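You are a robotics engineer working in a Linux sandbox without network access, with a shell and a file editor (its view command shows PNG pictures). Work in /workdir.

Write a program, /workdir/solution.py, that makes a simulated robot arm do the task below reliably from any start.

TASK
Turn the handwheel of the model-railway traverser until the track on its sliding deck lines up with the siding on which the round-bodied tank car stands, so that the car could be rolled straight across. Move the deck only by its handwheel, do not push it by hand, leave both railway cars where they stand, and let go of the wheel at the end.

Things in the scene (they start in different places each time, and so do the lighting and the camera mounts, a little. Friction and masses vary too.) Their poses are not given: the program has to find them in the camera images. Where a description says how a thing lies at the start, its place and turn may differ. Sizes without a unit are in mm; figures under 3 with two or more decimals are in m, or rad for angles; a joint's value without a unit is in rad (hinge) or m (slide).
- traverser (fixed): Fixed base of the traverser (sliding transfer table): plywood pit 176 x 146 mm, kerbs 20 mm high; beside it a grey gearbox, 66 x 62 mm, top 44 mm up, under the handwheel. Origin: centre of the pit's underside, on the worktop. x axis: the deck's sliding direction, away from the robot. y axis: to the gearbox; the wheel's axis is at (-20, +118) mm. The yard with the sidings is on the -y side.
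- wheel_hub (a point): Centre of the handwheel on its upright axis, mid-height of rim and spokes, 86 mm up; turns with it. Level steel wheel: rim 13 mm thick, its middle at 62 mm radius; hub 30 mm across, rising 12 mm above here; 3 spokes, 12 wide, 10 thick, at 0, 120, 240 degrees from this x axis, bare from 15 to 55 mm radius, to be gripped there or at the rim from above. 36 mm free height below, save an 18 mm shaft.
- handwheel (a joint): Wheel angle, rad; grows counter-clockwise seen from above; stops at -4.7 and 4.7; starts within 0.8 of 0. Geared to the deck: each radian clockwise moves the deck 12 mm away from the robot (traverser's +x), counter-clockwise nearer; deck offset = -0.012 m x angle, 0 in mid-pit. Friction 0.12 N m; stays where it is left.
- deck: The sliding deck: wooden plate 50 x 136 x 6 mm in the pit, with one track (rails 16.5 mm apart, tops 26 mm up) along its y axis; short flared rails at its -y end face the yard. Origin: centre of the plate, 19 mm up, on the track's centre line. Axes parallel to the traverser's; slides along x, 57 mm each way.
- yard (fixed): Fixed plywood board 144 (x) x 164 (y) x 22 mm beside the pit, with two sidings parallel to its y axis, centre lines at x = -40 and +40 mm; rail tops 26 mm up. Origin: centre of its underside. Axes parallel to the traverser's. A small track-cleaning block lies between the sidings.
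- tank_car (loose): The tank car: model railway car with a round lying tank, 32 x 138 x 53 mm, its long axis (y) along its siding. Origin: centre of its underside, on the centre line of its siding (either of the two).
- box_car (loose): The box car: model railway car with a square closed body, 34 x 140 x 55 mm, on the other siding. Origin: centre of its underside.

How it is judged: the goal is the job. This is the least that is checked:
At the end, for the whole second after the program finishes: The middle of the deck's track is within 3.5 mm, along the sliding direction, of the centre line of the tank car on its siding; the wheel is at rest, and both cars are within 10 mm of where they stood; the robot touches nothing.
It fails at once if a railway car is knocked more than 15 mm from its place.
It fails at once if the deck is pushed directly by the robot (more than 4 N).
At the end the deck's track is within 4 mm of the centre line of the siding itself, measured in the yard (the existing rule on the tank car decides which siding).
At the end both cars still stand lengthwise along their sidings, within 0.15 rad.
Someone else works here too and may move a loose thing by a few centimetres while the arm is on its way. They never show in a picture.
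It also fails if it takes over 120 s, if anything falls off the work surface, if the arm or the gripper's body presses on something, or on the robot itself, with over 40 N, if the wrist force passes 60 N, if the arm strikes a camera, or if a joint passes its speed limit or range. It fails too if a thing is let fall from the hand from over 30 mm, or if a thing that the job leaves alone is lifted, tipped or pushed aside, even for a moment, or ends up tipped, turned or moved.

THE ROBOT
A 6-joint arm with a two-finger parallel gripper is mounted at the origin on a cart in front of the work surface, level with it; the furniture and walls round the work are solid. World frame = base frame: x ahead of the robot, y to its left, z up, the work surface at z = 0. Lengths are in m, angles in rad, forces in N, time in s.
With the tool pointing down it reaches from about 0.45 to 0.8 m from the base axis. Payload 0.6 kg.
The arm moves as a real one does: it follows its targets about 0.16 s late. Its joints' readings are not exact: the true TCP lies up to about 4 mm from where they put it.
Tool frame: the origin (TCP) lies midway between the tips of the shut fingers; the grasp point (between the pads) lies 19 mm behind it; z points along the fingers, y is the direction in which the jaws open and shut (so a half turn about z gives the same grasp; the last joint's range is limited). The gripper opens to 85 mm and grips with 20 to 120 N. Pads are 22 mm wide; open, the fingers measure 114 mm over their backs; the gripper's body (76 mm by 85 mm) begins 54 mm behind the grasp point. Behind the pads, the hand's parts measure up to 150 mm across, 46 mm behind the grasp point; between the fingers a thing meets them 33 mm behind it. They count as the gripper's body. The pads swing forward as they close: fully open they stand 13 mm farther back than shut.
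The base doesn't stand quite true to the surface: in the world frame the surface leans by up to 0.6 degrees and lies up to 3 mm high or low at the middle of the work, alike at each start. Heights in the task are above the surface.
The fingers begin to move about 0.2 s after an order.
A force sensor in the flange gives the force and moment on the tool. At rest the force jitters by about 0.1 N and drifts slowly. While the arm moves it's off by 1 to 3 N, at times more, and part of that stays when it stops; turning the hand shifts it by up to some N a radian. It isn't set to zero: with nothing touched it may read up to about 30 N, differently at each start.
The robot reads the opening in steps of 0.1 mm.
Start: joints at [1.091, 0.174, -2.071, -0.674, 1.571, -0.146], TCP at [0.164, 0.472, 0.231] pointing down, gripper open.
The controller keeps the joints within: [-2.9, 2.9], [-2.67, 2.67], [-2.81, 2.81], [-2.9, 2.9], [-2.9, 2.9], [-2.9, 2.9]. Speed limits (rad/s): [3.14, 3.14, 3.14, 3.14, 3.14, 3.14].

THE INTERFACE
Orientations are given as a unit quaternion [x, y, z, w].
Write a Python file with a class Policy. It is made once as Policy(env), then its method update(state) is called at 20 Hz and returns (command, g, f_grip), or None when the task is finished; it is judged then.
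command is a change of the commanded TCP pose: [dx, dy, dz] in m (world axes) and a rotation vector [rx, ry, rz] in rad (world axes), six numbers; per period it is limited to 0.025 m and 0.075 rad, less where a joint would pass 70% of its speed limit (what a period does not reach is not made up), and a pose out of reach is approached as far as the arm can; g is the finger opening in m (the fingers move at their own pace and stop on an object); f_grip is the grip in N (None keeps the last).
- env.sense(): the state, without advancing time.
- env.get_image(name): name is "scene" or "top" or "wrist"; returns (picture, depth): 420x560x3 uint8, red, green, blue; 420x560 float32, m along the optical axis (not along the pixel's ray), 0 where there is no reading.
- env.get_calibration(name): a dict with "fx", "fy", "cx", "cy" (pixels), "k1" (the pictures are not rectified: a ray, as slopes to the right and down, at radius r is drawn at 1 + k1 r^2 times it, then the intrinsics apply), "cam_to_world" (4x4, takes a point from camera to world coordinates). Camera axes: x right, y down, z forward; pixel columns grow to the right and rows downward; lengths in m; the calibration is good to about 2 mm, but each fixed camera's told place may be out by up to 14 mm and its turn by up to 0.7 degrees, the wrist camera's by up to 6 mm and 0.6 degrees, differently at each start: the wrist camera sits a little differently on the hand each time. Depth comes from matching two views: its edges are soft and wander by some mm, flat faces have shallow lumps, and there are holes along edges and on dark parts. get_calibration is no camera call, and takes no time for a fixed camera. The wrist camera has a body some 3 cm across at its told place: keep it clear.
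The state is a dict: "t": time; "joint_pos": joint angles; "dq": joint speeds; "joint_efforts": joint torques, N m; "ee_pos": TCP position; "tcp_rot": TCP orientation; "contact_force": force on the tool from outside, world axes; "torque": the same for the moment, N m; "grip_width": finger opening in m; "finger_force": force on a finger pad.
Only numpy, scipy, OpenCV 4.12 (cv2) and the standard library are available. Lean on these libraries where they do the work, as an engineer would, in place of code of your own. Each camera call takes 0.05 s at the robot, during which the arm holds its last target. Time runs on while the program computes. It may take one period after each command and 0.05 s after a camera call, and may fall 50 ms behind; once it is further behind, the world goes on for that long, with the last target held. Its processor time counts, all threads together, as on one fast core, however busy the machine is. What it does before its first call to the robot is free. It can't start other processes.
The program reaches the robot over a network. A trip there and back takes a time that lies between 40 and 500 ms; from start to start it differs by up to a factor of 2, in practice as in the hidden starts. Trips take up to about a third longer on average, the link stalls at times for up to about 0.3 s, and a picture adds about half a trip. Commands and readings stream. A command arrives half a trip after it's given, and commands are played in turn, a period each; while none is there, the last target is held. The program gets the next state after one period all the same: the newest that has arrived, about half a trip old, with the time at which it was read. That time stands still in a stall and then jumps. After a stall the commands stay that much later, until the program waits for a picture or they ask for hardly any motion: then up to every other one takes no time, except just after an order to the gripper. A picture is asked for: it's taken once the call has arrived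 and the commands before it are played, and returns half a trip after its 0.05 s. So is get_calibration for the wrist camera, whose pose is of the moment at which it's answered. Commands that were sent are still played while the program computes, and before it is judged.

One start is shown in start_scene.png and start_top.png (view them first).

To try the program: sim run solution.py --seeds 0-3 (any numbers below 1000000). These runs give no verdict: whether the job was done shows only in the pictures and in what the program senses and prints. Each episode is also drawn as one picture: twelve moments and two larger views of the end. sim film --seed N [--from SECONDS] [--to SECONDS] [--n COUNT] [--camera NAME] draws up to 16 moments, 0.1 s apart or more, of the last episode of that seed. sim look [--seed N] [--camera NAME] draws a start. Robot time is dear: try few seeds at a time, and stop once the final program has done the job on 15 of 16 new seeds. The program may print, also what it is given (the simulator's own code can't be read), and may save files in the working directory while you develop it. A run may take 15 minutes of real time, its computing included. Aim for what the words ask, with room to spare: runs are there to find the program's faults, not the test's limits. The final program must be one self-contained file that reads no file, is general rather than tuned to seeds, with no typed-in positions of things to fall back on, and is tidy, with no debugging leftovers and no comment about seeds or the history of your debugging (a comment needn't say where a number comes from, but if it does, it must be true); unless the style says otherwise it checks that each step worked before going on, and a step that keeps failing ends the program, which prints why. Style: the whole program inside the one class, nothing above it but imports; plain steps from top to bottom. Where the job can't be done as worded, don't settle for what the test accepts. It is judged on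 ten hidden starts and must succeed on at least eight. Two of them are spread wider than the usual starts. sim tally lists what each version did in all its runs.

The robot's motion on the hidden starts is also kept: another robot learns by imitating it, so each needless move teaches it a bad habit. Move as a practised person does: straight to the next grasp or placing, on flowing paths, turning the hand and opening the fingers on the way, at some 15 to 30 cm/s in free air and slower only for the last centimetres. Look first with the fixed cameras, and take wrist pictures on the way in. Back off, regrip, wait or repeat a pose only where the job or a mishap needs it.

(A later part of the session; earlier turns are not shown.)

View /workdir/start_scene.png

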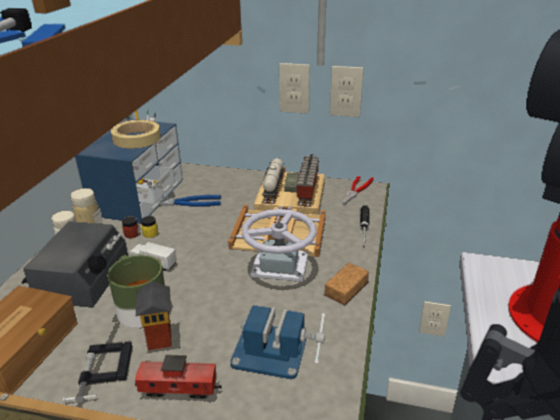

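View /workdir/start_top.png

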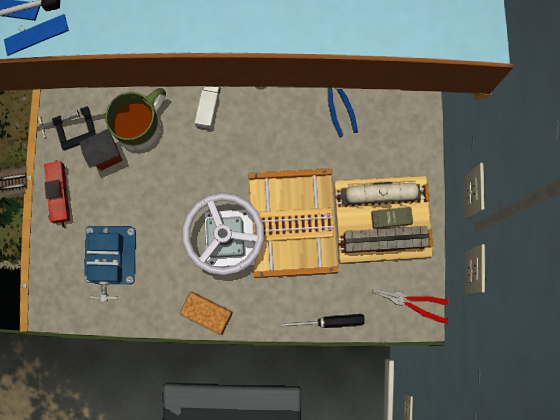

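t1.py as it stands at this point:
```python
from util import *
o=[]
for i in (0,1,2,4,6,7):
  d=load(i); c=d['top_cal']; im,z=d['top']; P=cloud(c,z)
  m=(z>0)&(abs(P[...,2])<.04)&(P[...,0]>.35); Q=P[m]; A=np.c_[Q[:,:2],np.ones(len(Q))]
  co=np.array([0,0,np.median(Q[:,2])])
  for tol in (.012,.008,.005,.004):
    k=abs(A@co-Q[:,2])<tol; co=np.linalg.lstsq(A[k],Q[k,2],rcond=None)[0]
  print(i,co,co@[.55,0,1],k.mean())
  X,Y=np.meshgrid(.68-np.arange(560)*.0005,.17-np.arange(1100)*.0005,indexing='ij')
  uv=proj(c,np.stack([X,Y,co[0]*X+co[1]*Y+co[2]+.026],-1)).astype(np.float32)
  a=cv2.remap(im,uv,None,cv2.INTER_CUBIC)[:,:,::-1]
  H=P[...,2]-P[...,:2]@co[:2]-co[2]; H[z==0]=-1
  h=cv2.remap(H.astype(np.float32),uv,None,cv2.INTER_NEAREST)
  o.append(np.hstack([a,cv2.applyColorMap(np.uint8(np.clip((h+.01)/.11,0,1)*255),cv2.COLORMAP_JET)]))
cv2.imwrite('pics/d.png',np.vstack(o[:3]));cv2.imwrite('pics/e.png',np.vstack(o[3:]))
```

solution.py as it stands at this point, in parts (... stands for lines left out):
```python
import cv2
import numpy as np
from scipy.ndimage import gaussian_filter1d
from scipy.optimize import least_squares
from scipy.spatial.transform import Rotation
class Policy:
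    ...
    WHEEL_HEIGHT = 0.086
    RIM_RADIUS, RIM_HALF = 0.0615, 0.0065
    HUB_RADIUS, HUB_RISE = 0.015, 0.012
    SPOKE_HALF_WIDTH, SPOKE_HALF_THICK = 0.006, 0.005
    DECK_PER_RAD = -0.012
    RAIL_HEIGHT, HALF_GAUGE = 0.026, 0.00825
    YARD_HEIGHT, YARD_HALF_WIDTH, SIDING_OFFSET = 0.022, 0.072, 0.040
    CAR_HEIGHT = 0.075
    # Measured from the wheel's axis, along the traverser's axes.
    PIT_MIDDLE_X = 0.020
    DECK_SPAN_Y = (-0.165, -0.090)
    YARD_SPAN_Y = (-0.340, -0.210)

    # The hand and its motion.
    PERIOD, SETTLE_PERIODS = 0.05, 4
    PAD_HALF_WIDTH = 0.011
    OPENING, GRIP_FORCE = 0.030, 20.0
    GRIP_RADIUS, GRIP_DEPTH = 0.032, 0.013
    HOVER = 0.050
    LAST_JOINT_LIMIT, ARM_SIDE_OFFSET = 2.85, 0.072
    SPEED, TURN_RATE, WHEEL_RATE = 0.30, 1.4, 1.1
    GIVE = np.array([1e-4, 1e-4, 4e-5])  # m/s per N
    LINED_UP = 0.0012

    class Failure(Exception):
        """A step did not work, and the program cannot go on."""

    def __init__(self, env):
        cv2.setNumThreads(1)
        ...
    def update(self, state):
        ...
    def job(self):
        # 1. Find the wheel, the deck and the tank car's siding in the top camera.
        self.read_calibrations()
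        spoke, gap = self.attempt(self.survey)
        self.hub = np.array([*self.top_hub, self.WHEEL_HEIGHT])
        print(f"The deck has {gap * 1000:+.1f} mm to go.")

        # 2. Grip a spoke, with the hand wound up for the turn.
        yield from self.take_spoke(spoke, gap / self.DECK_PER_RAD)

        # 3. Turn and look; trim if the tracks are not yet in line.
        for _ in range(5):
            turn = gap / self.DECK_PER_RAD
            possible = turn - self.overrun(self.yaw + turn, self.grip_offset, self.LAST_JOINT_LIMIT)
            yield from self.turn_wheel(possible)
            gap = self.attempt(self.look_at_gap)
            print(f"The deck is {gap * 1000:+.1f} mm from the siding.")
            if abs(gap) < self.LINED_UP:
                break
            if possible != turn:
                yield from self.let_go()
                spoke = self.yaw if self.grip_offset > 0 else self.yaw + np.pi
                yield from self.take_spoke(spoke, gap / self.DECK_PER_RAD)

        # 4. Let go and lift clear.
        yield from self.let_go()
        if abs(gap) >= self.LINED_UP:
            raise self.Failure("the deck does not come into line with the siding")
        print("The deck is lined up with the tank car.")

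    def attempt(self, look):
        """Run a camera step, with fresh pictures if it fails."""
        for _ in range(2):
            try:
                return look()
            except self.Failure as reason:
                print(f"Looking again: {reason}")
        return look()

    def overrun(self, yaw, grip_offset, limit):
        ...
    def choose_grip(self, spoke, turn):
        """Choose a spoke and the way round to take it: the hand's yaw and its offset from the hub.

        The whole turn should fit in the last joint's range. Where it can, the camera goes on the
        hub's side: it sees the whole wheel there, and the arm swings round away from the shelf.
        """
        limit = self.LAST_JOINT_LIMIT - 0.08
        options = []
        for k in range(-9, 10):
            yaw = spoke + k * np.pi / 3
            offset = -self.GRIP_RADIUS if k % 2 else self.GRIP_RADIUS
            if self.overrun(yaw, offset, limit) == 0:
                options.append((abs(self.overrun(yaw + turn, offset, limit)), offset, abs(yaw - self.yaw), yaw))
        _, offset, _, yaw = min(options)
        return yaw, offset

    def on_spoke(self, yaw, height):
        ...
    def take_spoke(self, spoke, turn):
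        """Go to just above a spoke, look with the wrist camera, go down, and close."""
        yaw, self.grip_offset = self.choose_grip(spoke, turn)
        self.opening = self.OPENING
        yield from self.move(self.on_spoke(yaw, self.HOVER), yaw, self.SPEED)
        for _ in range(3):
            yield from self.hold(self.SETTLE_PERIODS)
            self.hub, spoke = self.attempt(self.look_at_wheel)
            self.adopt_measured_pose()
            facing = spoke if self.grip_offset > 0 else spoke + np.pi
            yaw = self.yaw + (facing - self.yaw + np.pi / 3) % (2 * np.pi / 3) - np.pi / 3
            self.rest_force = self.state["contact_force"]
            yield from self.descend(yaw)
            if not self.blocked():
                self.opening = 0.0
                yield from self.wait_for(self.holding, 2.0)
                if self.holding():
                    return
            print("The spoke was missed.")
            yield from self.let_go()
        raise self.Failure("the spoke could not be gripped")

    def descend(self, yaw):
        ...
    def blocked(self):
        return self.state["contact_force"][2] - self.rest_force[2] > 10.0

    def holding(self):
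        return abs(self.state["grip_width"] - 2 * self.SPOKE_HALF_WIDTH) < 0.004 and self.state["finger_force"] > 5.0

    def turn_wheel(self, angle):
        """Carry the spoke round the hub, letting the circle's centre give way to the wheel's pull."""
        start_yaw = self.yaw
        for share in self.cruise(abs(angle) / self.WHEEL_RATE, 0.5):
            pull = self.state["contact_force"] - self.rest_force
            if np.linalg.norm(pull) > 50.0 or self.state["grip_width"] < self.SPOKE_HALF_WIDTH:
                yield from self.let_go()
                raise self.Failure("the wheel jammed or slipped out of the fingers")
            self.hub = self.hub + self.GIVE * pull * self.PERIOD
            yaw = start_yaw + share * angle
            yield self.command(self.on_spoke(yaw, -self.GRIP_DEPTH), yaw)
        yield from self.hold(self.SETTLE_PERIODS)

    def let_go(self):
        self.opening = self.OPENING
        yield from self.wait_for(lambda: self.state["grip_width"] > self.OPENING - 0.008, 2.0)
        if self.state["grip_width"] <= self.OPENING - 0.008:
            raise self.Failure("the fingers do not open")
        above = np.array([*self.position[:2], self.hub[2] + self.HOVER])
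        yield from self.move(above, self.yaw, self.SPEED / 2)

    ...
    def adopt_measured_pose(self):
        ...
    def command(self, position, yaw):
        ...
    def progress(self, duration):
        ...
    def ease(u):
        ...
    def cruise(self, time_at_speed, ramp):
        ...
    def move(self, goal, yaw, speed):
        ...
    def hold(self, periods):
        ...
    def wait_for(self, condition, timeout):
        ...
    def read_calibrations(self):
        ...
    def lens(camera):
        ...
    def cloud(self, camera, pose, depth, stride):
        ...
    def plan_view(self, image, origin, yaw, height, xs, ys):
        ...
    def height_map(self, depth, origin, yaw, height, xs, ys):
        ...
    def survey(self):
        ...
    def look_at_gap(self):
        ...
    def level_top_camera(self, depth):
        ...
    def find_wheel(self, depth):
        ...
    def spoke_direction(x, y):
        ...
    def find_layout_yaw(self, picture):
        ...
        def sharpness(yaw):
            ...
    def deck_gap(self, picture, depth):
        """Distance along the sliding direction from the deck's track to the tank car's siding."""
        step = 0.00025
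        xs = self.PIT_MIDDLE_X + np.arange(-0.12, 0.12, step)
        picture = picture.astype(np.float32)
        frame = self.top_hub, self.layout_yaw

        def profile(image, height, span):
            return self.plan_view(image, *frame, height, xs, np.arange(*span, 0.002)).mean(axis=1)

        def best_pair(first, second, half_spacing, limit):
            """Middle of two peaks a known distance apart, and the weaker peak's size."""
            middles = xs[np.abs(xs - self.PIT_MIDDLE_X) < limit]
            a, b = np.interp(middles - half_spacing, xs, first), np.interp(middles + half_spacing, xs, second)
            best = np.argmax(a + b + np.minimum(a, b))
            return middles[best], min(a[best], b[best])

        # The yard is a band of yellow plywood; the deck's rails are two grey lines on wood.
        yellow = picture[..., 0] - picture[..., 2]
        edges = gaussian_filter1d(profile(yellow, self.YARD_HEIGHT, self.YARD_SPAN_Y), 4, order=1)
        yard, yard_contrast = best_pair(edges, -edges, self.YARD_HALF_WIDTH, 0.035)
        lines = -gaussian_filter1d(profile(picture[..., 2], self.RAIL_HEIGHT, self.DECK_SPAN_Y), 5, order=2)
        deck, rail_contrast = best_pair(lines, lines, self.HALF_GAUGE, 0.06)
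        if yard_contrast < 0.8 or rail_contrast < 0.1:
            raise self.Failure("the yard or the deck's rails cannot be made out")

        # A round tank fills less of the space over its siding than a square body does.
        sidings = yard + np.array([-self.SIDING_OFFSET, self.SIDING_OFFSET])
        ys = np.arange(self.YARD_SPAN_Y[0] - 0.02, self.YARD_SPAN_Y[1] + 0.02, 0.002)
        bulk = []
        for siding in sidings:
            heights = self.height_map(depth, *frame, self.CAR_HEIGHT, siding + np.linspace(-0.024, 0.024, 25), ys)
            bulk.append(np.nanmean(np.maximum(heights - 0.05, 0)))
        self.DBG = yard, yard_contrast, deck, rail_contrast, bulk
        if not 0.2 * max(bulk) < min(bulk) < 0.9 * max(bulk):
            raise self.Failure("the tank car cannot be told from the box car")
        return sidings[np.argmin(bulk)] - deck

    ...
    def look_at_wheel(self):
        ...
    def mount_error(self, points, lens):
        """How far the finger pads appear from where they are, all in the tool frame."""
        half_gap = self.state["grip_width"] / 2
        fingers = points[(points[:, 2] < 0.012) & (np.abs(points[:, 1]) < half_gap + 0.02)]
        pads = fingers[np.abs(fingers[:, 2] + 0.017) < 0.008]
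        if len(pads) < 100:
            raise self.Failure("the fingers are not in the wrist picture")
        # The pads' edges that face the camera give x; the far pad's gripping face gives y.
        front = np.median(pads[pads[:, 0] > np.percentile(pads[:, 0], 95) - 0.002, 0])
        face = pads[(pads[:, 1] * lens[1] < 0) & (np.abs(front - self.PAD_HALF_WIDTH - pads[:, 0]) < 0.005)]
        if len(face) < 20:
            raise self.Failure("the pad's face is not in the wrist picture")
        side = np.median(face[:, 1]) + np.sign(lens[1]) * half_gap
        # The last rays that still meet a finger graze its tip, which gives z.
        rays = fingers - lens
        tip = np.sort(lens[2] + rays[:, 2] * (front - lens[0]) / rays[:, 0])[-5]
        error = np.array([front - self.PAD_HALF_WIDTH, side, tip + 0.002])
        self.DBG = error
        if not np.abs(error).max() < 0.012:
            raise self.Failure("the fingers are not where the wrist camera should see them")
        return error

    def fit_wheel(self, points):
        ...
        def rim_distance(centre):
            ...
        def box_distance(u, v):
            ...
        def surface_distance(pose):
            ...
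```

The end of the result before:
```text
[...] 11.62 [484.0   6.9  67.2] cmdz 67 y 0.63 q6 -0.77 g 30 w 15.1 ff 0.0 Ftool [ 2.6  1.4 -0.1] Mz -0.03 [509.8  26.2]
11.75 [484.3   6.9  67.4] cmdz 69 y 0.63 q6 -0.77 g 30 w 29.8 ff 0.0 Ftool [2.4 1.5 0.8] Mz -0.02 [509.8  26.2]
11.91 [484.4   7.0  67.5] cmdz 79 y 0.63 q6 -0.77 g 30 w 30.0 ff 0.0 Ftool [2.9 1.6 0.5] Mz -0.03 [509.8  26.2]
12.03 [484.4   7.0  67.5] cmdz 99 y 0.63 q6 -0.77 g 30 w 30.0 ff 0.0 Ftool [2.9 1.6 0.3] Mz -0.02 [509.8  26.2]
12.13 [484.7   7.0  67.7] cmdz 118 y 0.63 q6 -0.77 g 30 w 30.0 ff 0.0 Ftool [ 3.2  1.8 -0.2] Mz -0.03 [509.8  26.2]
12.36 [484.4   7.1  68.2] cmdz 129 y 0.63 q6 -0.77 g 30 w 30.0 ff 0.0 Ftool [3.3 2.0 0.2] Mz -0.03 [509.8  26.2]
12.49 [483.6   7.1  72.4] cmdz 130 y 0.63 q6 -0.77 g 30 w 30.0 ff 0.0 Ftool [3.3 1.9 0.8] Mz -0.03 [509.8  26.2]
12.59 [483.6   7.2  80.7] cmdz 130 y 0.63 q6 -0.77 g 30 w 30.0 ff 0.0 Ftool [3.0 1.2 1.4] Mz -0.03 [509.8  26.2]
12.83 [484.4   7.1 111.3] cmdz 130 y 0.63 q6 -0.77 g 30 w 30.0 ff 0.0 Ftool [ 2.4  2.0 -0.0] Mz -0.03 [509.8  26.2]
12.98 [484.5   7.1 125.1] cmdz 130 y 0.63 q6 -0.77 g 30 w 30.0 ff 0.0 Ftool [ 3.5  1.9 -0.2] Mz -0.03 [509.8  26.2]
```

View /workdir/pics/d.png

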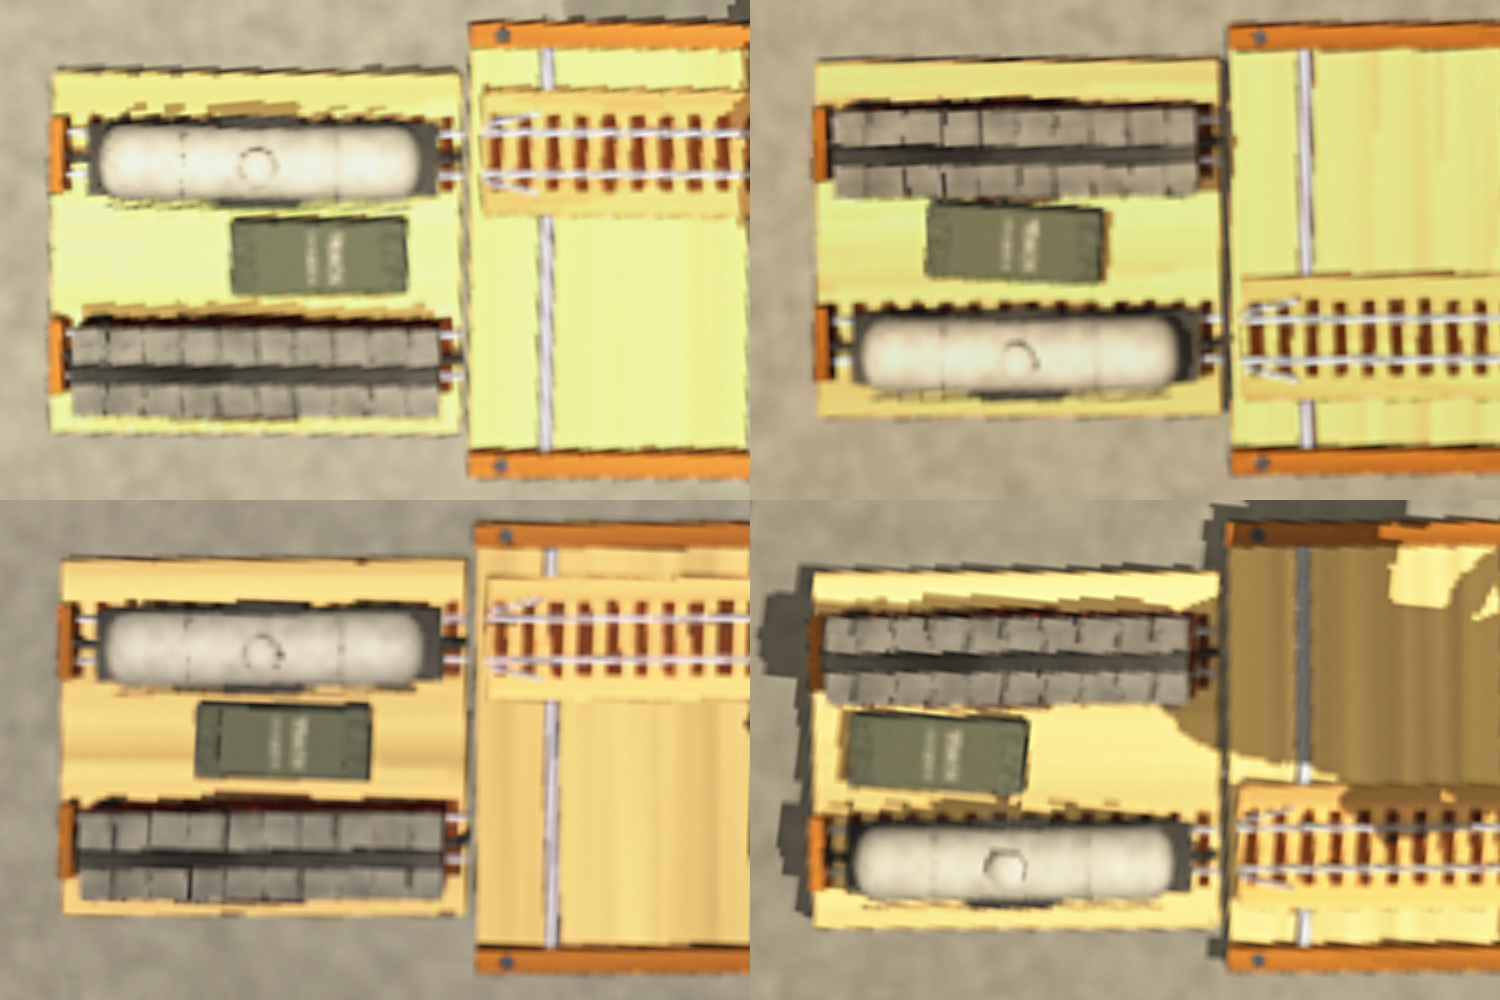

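```bash
cd /workdir; python3 - <<'E'
import re
s=open('solution.py').read()
def rep(a,b):
    global s
    assert s.count(a)==1,a
    s=s.replace(a,b)
s=re.sub(r" +self\.DBG2? = .*\n","",s)
a=s.index("        # 3. Turn and look"); b=s.index("    def attempt(")
s=s[:a]+'''        # 3. Turn the wheel until the tracks are seen to be in line.
        try:
            yield from self.line_up(gap)
        except self.Failure:
            yield from self.let_go()
            raise

        # 4. Let go and lift clear.
        yield from self.let_go()
        print("The deck is lined up with the tank car.")

    def line_up(self, gap):
        """Turn and look. Trim if need be, with a new grip if the last joint has run out."""
        for _ in range(5):
            turn = gap / self.DECK_PER_RAD
            overrun = self.overrun(self.yaw + turn, self.grip_offset, self.LAST_JOINT_LIMIT)
            yield from self.turn_wheel(turn - overrun)
            gap = self.attempt(self.look_at_gap)
            print(f"The deck is {gap * 1000:+.1f} mm from the siding.")
            if abs(gap) < self.LINED_UP:
                return
            if overrun:
                yield from self.let_go()
                spoke = self.yaw if self.grip_offset > 0 else self.yaw + np.pi
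                yield from self.take_spoke(spoke, gap / self.DECK_PER_RAD)
        raise self.Failure("the deck does not come into line with the siding")

'''+s[b:]
rep('''                yield from self.let_go()
                raise self.Failure("the wheel jammed''','''                raise self.Failure("the wheel jammed''')
rep("self.wait_for(self.holding, 2.0)","self.wait_for(lambda: self.holding() or self.blocked(), 3.0)")
rep("self.rest_force[2] > 10.0","self.rest_force[2] > 15.0")
rep("self.OPENING - 0.008, 2.0)","self.OPENING - 0.008, 3.0)")
rep("[1e-4, 1e-4, 4e-5]","[7e-5, 7e-5, 4e-5]")
rep("LINED_UP = 0.0012","LINED_UP = 0.0015")
rep("LIMIT - 0.08","LIMIT - 0.12")
rep("0.2 * max(bulk)","0.1 * max(bulk)")
rep('''        return abs(self.state["grip_width"] - 2 * self.SPOKE_HALF_WIDTH) < 0.004 and self.state["finger_force"] > 5.0''',
'''        spoke_wide = abs(self.state["grip_width"] - 2 * self.SPOKE_HALF_WIDTH) < 0.004
        return spoke_wide and self.state["finger_force"] > 5.0''')
rep("    PAD_HALF_WIDTH = 0.011\n","    PAD_HALF_WIDTH, PAD_TIP_Z = 0.011, -0.002\n")
rep("tip + 0.002]","tip - self.PAD_TIP_Z]")
open('solution.py','w').write(s)
t=open('tail.py').read().replace(",s.DBG)",")")
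open('tail.py','w').write(t)
E
cat solution.py tail.py | sed 's/limit)), offset, abs/limit)), -offset, abs/' > dbg.py; sim run dbg.py --seeds 0-0;  cat solution.py tail.py | sed 's/= 2.85, 0.072/= 1.7, 0.072/' > dbg.py; sim run dbg.py --seeds 1-1
```

```text
seed 0: ran (15.5 s)
  peaks (forces smoothed over 0.04 s; joint_speed as a share of its limit): {'wrist_N': 20.74, 'joint_speed': 0.48}
  printed:
    The deck has +36.5 mm to go.
    wheel [543.   38.4  79. ] shift [-21.    0.4  -7. ] yaw 1.28 -0.032 dyaw 0.07 mount [0. 0. 0.] t 3.8583
    The deck is +1.7 mm from the siding.
    The deck is -0.0 mm from the siding.
    The deck is lined up with the tank car.
    t 12.75 q6 max 2.738113360535518
    wheel [544.1  38.6  78.1] shift [ 1.5  2.8 -1.7] yaw -2.88 -0.032 dyaw 0.1 mount [0. 0. 0.] t 13.6417
    residual tool xy [0.51 0.38] dz -0.9
    gap after -0.25
    log/r17604976.pkl
seed 0 drawn, picture: /workdir/pics/film_15_0.png
1 run
seed 1: ran (20.73 s)
  peaks (forces smoothed over 0.04 s; joint_speed as a share of its limit): {'wrist_N': 15.28, 'joint_speed': 0.47}
  printed:
    The deck has -46.5 mm to go.
    wheel [470.8  27.5  78.5] shift [-3.2 -4.5 -7.5] yaw -1.24 -0.032 dyaw -0.014 mount [0. 0. 0.] t 3.6
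    The deck is -12.7 mm from the siding.
    wheel [469.8  28.1  78.6] shift [-0.6  1.4 -0.7] yaw -0.52 -0.032 dyaw -0.009 mount [0. 0. 0.] t 13.0333
    The deck is -0.2 mm from the siding.
    The deck is lined up with the tank car.
    t 18.0833 q6 max 1.7455139150157408
    wheel [469.9  27.   78.8] shift [ 0.6 -0.8 -0.3] yaw 0.54 -0.032 dyaw -0.017 mount [0. 0. 0.] t 18.9083
    residual tool xy [0.5  0.44] dz 0.3
    gap after -0.25
    log/r17648901.pkl
seed 1 drawn, picture: /workdir/pics/film_16_1.png
1 run
```

```bash
cd /workdir; cat solution.py tail.py | sed 's/= min(options)/= min(options, key=lambda o: (o[0], -o[1], o[2]))/' > dbg.py; sim run dbg.py --seeds 0-1
```

```text
seed 0: ran (13.82 s)
  peaks (forces smoothed over 0.04 s; joint_speed as a share of its limit): {'wrist_N': 17.76, 'joint_speed': 0.34}
  printed:
    The deck has +36.5 mm to go.
    wheel [543.1  38.6  77.8] shift [-20.9   0.6  -8.2] yaw 1.28 0.032 dyaw 0.083 mount [0. 0. 0.] t 3.7083
    The deck is +0.7 mm from the siding.
    The deck is lined up with the tank car.
    t 11.0833 q6 max 1.5491338661668137
    wheel [544.  40.  78.] shift [ 1.3  2.5 -0.8] yaw -1.67 0.032 dyaw 0.029 mount [0. 0. 0.] t 11.95
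    residual tool xy [0.75 0.3 ] dz 0.2
    gap after 0.75
    log/r17703180.pkl
seed 1: ran (14.68 s)
  peaks (forces smoothed over 0.04 s; joint_speed as a share of its limit): {'wrist_N': 8.6, 'joint_speed': 0.35}
  printed:
    The deck has -46.5 mm to go.
    wheel [470.8  27.3  77.9] shift [-3.2 -4.7 -8.1] yaw -2.28 0.032 dyaw -0.015 mount [0. 0. 0.] t 4.3
    The deck is -0.2 mm from the siding.
    The deck is lined up with the tank car.
    t 11.9667 q6 max 2.14471437056557
    wheel [470.   26.5  78.8] shift [0.1 0.5 0.4] yaw 1.58 0.032 dyaw 0.018 mount [0. 0. 0.] t 12.8083
    residual tool xy [0.54 0.24] dz 0.9
    gap after -0.25
    log/r17695292.pkl
seed 0 drawn, picture: /workdir/pics/film_18_0.png
seed 1 drawn, picture: /workdir/pics/film_18_1.png
2 run
```

```bash
cd /workdir; sed -n 1,235p solution.py; awk 'length>120' solution.py; grep -n DBG solution.py; sim run solution.py --seeds 100-107
```

```text
import cv2
import numpy as np
from scipy.ndimage import gaussian_filter1d
from scipy.optimize import least_squares
from scipy.spatial.transform import Rotation


class Policy:
    """Lines the traverser's deck up with the tank car's siding: one grip on a spoke, one turn.

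    Lengths are in m, angles in rad. The hand always points down; its yaw is the direction of
    the tool's x axis, which is the side on which the wrist camera sits.
    """

    # The wheel, the traverser and the yard.
    WHEEL_HEIGHT = 0.086
    RIM_RADIUS, RIM_HALF = 0.0615, 0.0065
    HUB_RADIUS, HUB_RISE = 0.015, 0.012
    SPOKE_HALF_WIDTH, SPOKE_HALF_THICK = 0.006, 0.005
    DECK_PER_RAD = -0.012
    RAIL_HEIGHT, HALF_GAUGE = 0.026, 0.00825
    YARD_HEIGHT, YARD_HALF_WIDTH, SIDING_OFFSET = 0.022, 0.072, 0.040
    CAR_HEIGHT = 0.075
    # Measured from the wheel's axis, along the traverser's axes.
    PIT_MIDDLE_X = 0.020
    DECK_SPAN_Y = (-0.165, -0.090)
    YARD_SPAN_Y = (-0.340, -0.210)

    # The hand and its motion.
    PERIOD, SETTLE_PERIODS = 0.05, 4
    PAD_HALF_WIDTH, PAD_TIP_Z = 0.011, -0.002
    OPENING, GRIP_FORCE = 0.030, 20.0
    GRIP_RADIUS, GRIP_DEPTH = 0.032, 0.013
    HOVER = 0.050
    LAST_JOINT_LIMIT, ARM_SIDE_OFFSET = 2.85, 0.072
    SPEED, TURN_RATE, WHEEL_RATE = 0.30, 1.4, 1.1
    GIVE = np.array([7e-5, 7e-5, 4e-5])  # m/s per N
    LINED_UP = 0.0015

    class Failure(Exception):
        """A step did not work, and the program cannot go on."""

    def __init__(self, env):
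        cv2.setNumThreads(1)
        self.env = env
        self.state = env.sense()
        self.opening = self.state["grip_width"]
        self.adopt_measured_pose()
        self.steps = self.job()

    def update(self, state):
        self.state = state
        try:
            return next(self.steps, None)
        except self.Failure as reason:
            print(f"Stopped: {reason}")
            return None

    # ------------------------------------------------------------------ the job

    def job(self):
        # 1. Find the wheel, the deck and the tank car's siding in the top camera.
        self.read_calibrations()
        spoke, gap = self.attempt(self.survey)
        self.hub = np.array([*self.top_hub, self.WHEEL_HEIGHT])
        print(f"The deck has {gap * 1000:+.1f} mm to go.")

        # 2. Grip a spoke, with the hand wound up for the turn.
        yield from self.take_spoke(spoke, gap / self.DECK_PER_RAD)

        # 3. Turn the wheel until the tracks are seen to be in line.
        try:
            yield from self.line_up(gap)
        except self.Failure:
            yield from self.let_go()
            raise

        # 4. Let go and lift clear.
        yield from self.let_go()
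        print("The deck is lined up with the tank car.")

    def line_up(self, gap):
        """Turn and look. Trim if need be, with a new grip if the last joint has run out."""
        for _ in range(5):
            turn = gap / self.DECK_PER_RAD
            overrun = self.overrun(self.yaw + turn, self.grip_offset, self.LAST_JOINT_LIMIT)
            yield from self.turn_wheel(turn - overrun)
            gap = self.attempt(self.look_at_gap)
            print(f"The deck is {gap * 1000:+.1f} mm from the siding.")
            if abs(gap) < self.LINED_UP:
                return
            if overrun:
                yield from self.let_go()
                spoke = self.yaw if self.grip_offset > 0 else self.yaw + np.pi
                yield from self.take_spoke(spoke, gap / self.DECK_PER_RAD)
        raise self.Failure("the deck does not come into line with the siding")

    def attempt(self, look):
        """Run a camera step, with fresh pictures if it fails."""
        for _ in range(2):
            try:
                return look()
            except self.Failure as reason:
                print(f"Looking again: {reason}")
        return look()

    def overrun(self, yaw, grip_offset, limit):
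        """By how much this yaw on a spoke would take the last joint past a limit (signed)."""
        x, y = self.hub[:2] + grip_offset * np.array([np.cos(yaw), np.sin(yaw)])
        wound = yaw - np.arctan2(y, x) + np.arcsin(self.ARM_SIDE_OFFSET / np.hypot(x, y))
        return wound - np.clip(wound, -limit, limit)

    def choose_grip(self, spoke, turn):
        """Choose a spoke and the way round to take it: the hand's yaw and its offset from the hub.

        The whole turn should fit in the last joint's range. Where it can, the camera goes on the
        hub's side: it sees the whole wheel there, and the arm swings round away from the shelf.
        """
        limit = self.LAST_JOINT_LIMIT - 0.12
        options = []
        for k in range(-9, 10):
            yaw = spoke + k * np.pi / 3
            offset = -self.GRIP_RADIUS if k % 2 else self.GRIP_RADIUS
            if self.overrun(yaw, offset, limit) == 0:
                options.append((abs(self.overrun(yaw + turn, offset, limit)), offset, abs(yaw - self.yaw), yaw))
        _, offset, _, yaw = min(options)
        return yaw, offset

    def on_spoke(self, yaw, height):
        """TCP position over the chosen spoke, at a height above the wheel's middle."""
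        return self.hub + [self.grip_offset * np.cos(yaw), self.grip_offset * np.sin(yaw), height]

    def take_spoke(self, spoke, turn):
        """Go to just above a spoke, look with the wrist camera, go down, and close."""
        yaw, self.grip_offset = self.choose_grip(spoke, turn)
        self.opening = self.OPENING
        yield from self.move(self.on_spoke(yaw, self.HOVER), yaw, self.SPEED)
        for _ in range(3):
            yield from self.hold(self.SETTLE_PERIODS)
            self.hub, spoke = self.attempt(self.look_at_wheel)
            self.adopt_measured_pose()
            facing = spoke if self.grip_offset > 0 else spoke + np.pi
            yaw = self.yaw + (facing - self.yaw + np.pi / 3) % (2 * np.pi / 3) - np.pi / 3
            self.rest_force = self.state["contact_force"]
            yield from self.descend(yaw)
            if not self.blocked():
                self.opening = 0.0
                yield from self.wait_for(lambda: self.holding() or self.blocked(), 3.0)
                if self.holding():
                    return
            print("The spoke was missed.")
            yield from self.let_go()
        raise self.Failure("the spoke could not be gripped")

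    def descend(self, yaw):
        """Curve in over the spoke and straddle it; stop if the fingers land on something."""
        start, start_yaw = self.position, self.yaw
        goal = self.on_spoke(yaw, -self.GRIP_DEPTH)
        for u in self.progress(0.8 + 15 * np.linalg.norm((goal - start)[:2])):
            if self.blocked():
                return
            across = self.ease(min(2 * u, 1.0))
            share = np.array([across, across, self.ease(u)])
            yield self.command(start + share * (goal - start), start_yaw + across * (yaw - start_yaw))

    def blocked(self):
        return self.state["contact_force"][2] - self.rest_force[2] > 15.0

    def holding(self):
        spoke_wide = abs(self.state["grip_width"] - 2 * self.SPOKE_HALF_WIDTH) < 0.004
        return spoke_wide and self.state["finger_force"] > 5.0

    def turn_wheel(self, angle):
        """Carry the spoke round the hub, letting the circle's centre give way to the wheel's pull."""
        start_yaw = self.yaw
        for share in self.cruise(abs(angle) / self.WHEEL_RATE, 0.5):
            pull = self.state["contact_force"] - self.rest_force
            if np.linalg.norm(pull) > 50.0 or self.state["grip_width"] < self.SPOKE_HALF_WIDTH:
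                raise self.Failure("the wheel jammed or slipped out of the fingers")
            self.hub = self.hub + self.GIVE * pull * self.PERIOD
            yaw = start_yaw + share * angle
            yield self.command(self.on_spoke(yaw, -self.GRIP_DEPTH), yaw)
        yield from self.hold(self.SETTLE_PERIODS)

    def let_go(self):
        self.opening = self.OPENING
        yield from self.wait_for(lambda: self.state["grip_width"] > self.OPENING - 0.008, 3.0)
        if self.state["grip_width"] <= self.OPENING - 0.008:
            raise self.Failure("the fingers do not open")
        above = np.array([*self.position[:2], self.hub[2] + self.HOVER])
        yield from self.move(above, self.yaw, self.SPEED / 2)

    # ------------------------------------------------------------------ motion

    def adopt_measured_pose(self):
        """With the arm at rest, take its measured pose as the commanded one."""
        self.position = np.array(self.state["ee_pos"])
        self.rotation = Rotation.from_quat(self.state["tcp_rot"])
        x_axis = self.rotation.apply([1, 0, 0])
        near = self.state["joint_pos"][0] - self.state["joint_pos"][5]
        self.yaw = near + (np.arctan2(x_axis[1], x_axis[0]) - near + np.pi) % (2 * np.pi) - np.pi

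    def command(self, position, yaw):
        rotation = Rotation.from_euler("xz", [np.pi, yaw])
        change = np.r_[position - self.position, (rotation * self.rotation.inv()).as_rotvec()]
        self.position, self.rotation, self.yaw = position, rotation, yaw
        return change, self.opening, self.GRIP_FORCE

    def progress(self, duration):
        count = max(int(np.ceil(duration / self.PERIOD)), 1)
        return np.arange(1, count + 1) / count

    @staticmethod
    def ease(u):
        return u * u * (3 - 2 * u)

    def cruise(self, time_at_speed, ramp):
        """Shares of the way, one per period: speed up smoothly, cruise, slow down smoothly."""
        duration = time_at_speed + ramp
        t = self.progress(duration)
        t = (t - t[0] / 2) * duration
        speed = self.ease(np.minimum(np.minimum(t, duration - t) / ramp, 1.0))
        return np.cumsum(speed) / speed.sum()

    def move(self, goal, yaw, speed):
        start, start_yaw = self.position, self.yaw
        time_at_speed = max(np.linalg.norm(goal - start) / speed, abs(yaw - start_yaw) / self.TURN_RATE)
        for share in self.cruise(time_at_speed, min(0.6, time_at_speed + self.PERIOD)):
            yield self.command(start + share * (goal - start), start_yaw + share * (yaw - start_yaw))

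    def hold(self, periods):
        for _ in range(periods):
            yield self.command(self.position, self.yaw)

    def wait_for(self, condition, timeout):
seed 100: ran (12.83 s)
  peaks (forces smoothed over 0.04 s; joint_speed as a share of its limit): {'wrist_N': 15.08, 'joint_speed': 0.36}
  printed:
    The deck has -25.7 mm to go.
    The deck is -0.2 mm from the siding.
    The deck is lined up with the tank car.
seed 101: ran (13.61 s)
  peaks (forces smoothed over 0.04 s; joint_speed as a share of its limit): {'wrist_N': 13.22, 'joint_speed': 0.37}
  printed:
    The deck has -44.8 mm to go.
    The deck is -0.2 mm from the siding.
    The deck is lined up with the tank car.
seed 102: ran (12.84 s)
  peaks (forces smoothed over 0.04 s; joint_speed as a share of its limit): {'wrist_N': 16.01, 'joint_speed': 0.37}
  printed:
    The deck has +39.2 mm to go.
    The deck is +0.7 mm from the siding.
    The deck is lined up with the tank car.
seed 103: ran (12.88 s)
  peaks (forces smoothed over 0.04 s; joint_speed as a share of its limit): {'wrist_N': 13.39, 'joint_speed': 0.37}
  printed:
    The deck has +35.5 mm to go.
    The deck is +0.2 mm from the siding.
    The deck is lined up with the tank car.
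seed 104: ran (12.63 s)
  peaks (forces smoothed over 0.04 s; joint_speed as a share of its limit): {'wrist_N': 13.77, 'joint_speed': 0.37}
  printed:
    The deck has +33.5 mm to go.
    The deck is -0.0 mm from the siding.
    The deck is lined up with the tank car.
seed 105: ran (14.4 s)
  peaks (forces smoothed over 0.04 s; joint_speed as a share of its limit): {'wrist_N': 23.72, 'joint_speed': 0.37}
  printed:
    The deck has +40.5 mm to go.
    The deck is +0.7 mm from the siding.
    The deck is lined up with the tank car.
seed 106: ran (13.27 s)
  peaks (forces smoothed over 0.04 s; joint_speed as a share of its limit): {'wrist_N': 23.26, 'joint_speed': 0.38}
  printed:
    The deck has +45.5 mm to go.
    The deck is +0.2 mm from the siding.
    The deck is lined up with the tank car.
seed 107: ran (12.25 s)
  peaks (forces smoothed over 0.04 s; joint_speed as a share of its limit): {'wrist_N': 21.48, 'joint_speed': 0.37}
  printed:
    The deck has -32.0 mm to go.
    The deck is +0.3 mm from the siding.
    The deck is lined up with the tank car.
seed 100 drawn, picture: /workdir/pics/film_26_100.png
seed 101 drawn, picture: /workdir/pics/film_26_101.png
seed 102 drawn, picture: /workdir/pics/film_26_102.png
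seed 103 drawn, picture: /workdir/pics/film_26_103.png
seed 104 drawn, picture: /workdir/pics/film_26_104.png
seed 105 drawn, picture: /workdir/pics/film_26_105.png
seed 106 drawn, picture: /workdir/pics/film_26_106.png
seed 107 drawn, picture: /workdir/pics/film_26_107.png
8 run
```

```bash
cd /workdir; sim run solution.py --seeds 108-115 | grep -v drawn; sim tally; python3 - <<'E'
import cv2,glob,numpy as np
o=[]
for s in range(100,116):
    im=cv2.imread(sorted(glob.glob('pics/film_*_%d.png'%s))[-1]); a=cv2.resize(im[675+140:675+340,600+190:600+490],None,fx=1.7,fy=1.7,interpolation=cv2.INTER_CUBIC)
    cv2.putText(a,str(s),(5,20),0,.7,(0,255,255),2); o.append(a)
cv2.imwrite('pics/d.png',np.vstack([np.hstack(o[i:i+4]) for i in range(0,16,4)]))
E
```

View /workdir/pics/d.png

```text
seed 108: ran (13.1 s)
  peaks (forces smoothed over 0.04 s; joint_speed as a share of its limit): {'wrist_N': 25.08, 'joint_speed': 0.37}
  printed:
    The deck has +38.5 mm to go.
    The deck is +0.2 mm from the siding.
    The deck is lined up with the tank car.
seed 109: ran (12.85 s)
  peaks (forces smoothed over 0.04 s; joint_speed as a share of its limit): {'wrist_N': 13.92, 'joint_speed': 0.37}
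  printed:
    The deck has +34.2 mm to go.
    The deck is -0.3 mm from the siding.
    The deck is lined up with the tank car.
seed 110: ran (13.72 s)
  peaks (forces smoothed over 0.04 s; joint_speed as a share of its limit): {'wrist_N': 23.06, 'joint_speed': 0.37}
  printed:
    The deck has -37.0 mm to go.
    The deck is -0.2 mm from the siding.
    The deck is lined up with the tank car.
seed 111: ran (13.32 s)
  peaks (forces smoothed over 0.04 s; joint_speed as a share of its limit): {'wrist_N': 13.8, 'joint_speed': 0.37}
  printed:
    The deck has +44.2 mm to go.
    The deck is +0.5 mm from the siding.
    The deck is lined up with the tank car.
seed 112: ran (12.69 s)
  peaks (forces smoothed over 0.04 s; joint_speed as a share of its limit): {'wrist_N': 12.75, 'joint_speed': 0.37}
  printed:
    The deck has +31.7 mm to go.
    The deck is -0.3 mm from the siding.
    The deck is lined up with the tank car.
seed 113: ran (12.73 s)
  peaks (forces smoothed over 0.04 s; joint_speed as a share of its limit): {'wrist_N': 14.23, 'joint_speed': 0.37}
  printed:
    The deck has +33.5 mm to go.
    The deck is -0.0 mm from the siding.
    The deck is lined up with the tank car.
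seed 114: ran (13.82 s)
  peaks (forces smoothed over 0.04 s; joint_speed as a share of its limit): {'wrist_N': 22.15, 'joint_speed': 0.37}
  printed:
    The deck has +47.5 mm to go.
    The deck is +0.7 mm from the siding.
    The deck is lined up with the tank car.
seed 115: ran (13.67 s)
  peaks (forces smoothed over 0.04 s; joint_speed as a share of its limit): {'wrist_N': 12.2, 'joint_speed': 0.36}
  printed:
    The deck has -47.5 mm to go.
    The deck is -0.2 mm from the siding.
    The deck is lined up with the tank car.
8 run
version 1, grab.py: 8 runs, on seeds 0-7; peak wrist force 0 N, highest fall 0 mm, largest shift of a thing to be left alone 0 mm
version 2, explore.py: 1 runs, on seeds 4; peak wrist force 1 N, highest fall 0 mm, largest shift of a thing to be left alone 0 mm
version 3, dbg.py: 1 runs, on seeds 2; peak wrist force 30 N, highest fall 0 mm, largest shift of a thing to be left alone 0 mm
version 4, dbg.py: 4 runs, on seeds 2-5; peak wrist force 27 N, highest fall 0 mm, largest shift of a thing to be left alone 0 mm
version 5, dbg.py: 1 runs, on seeds 0; peak wrist force 21 N, highest fall 0 mm, largest shift of a thing to be left alone 0 mm
version 6, dbg.py: 1 runs, on seeds 1; peak wrist force 15 N, highest fall 0 mm, largest shift of a thing to be left alone 0 mm
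version 7, dbg.py: 2 runs, on seeds 0-1; peak wrist force 18 N, highest fall 0 mm, largest shift of a thing to be left alone 0 mm
version 8, solution.py as it stands: 16 runs, on seeds 100-115; peak wrist force 25 N, highest fall 0 mm, largest shift of a thing to be left alone 0 mm
```

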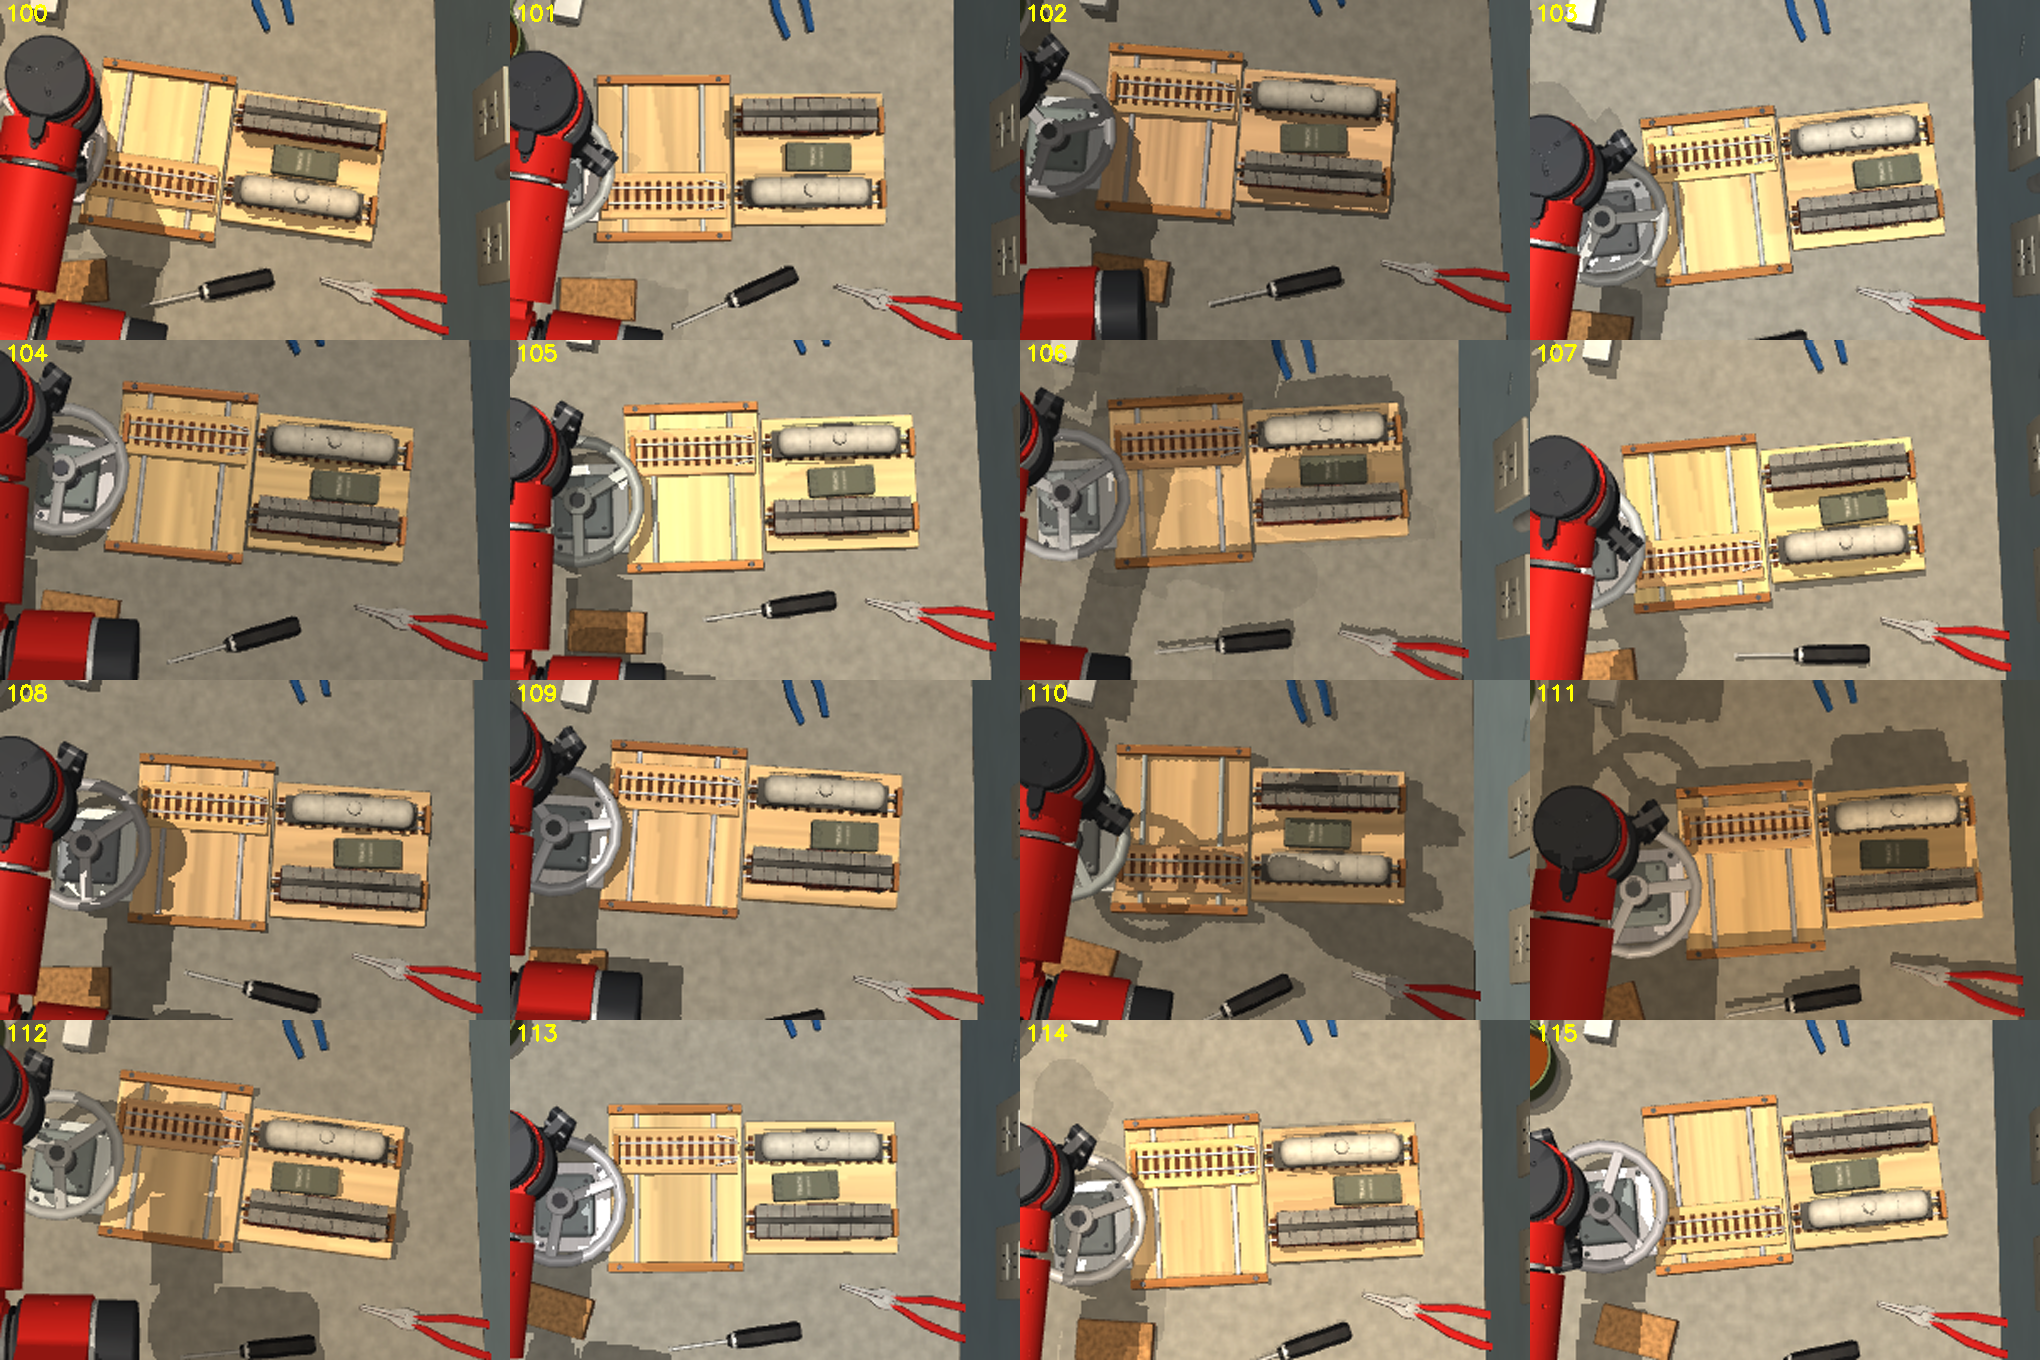

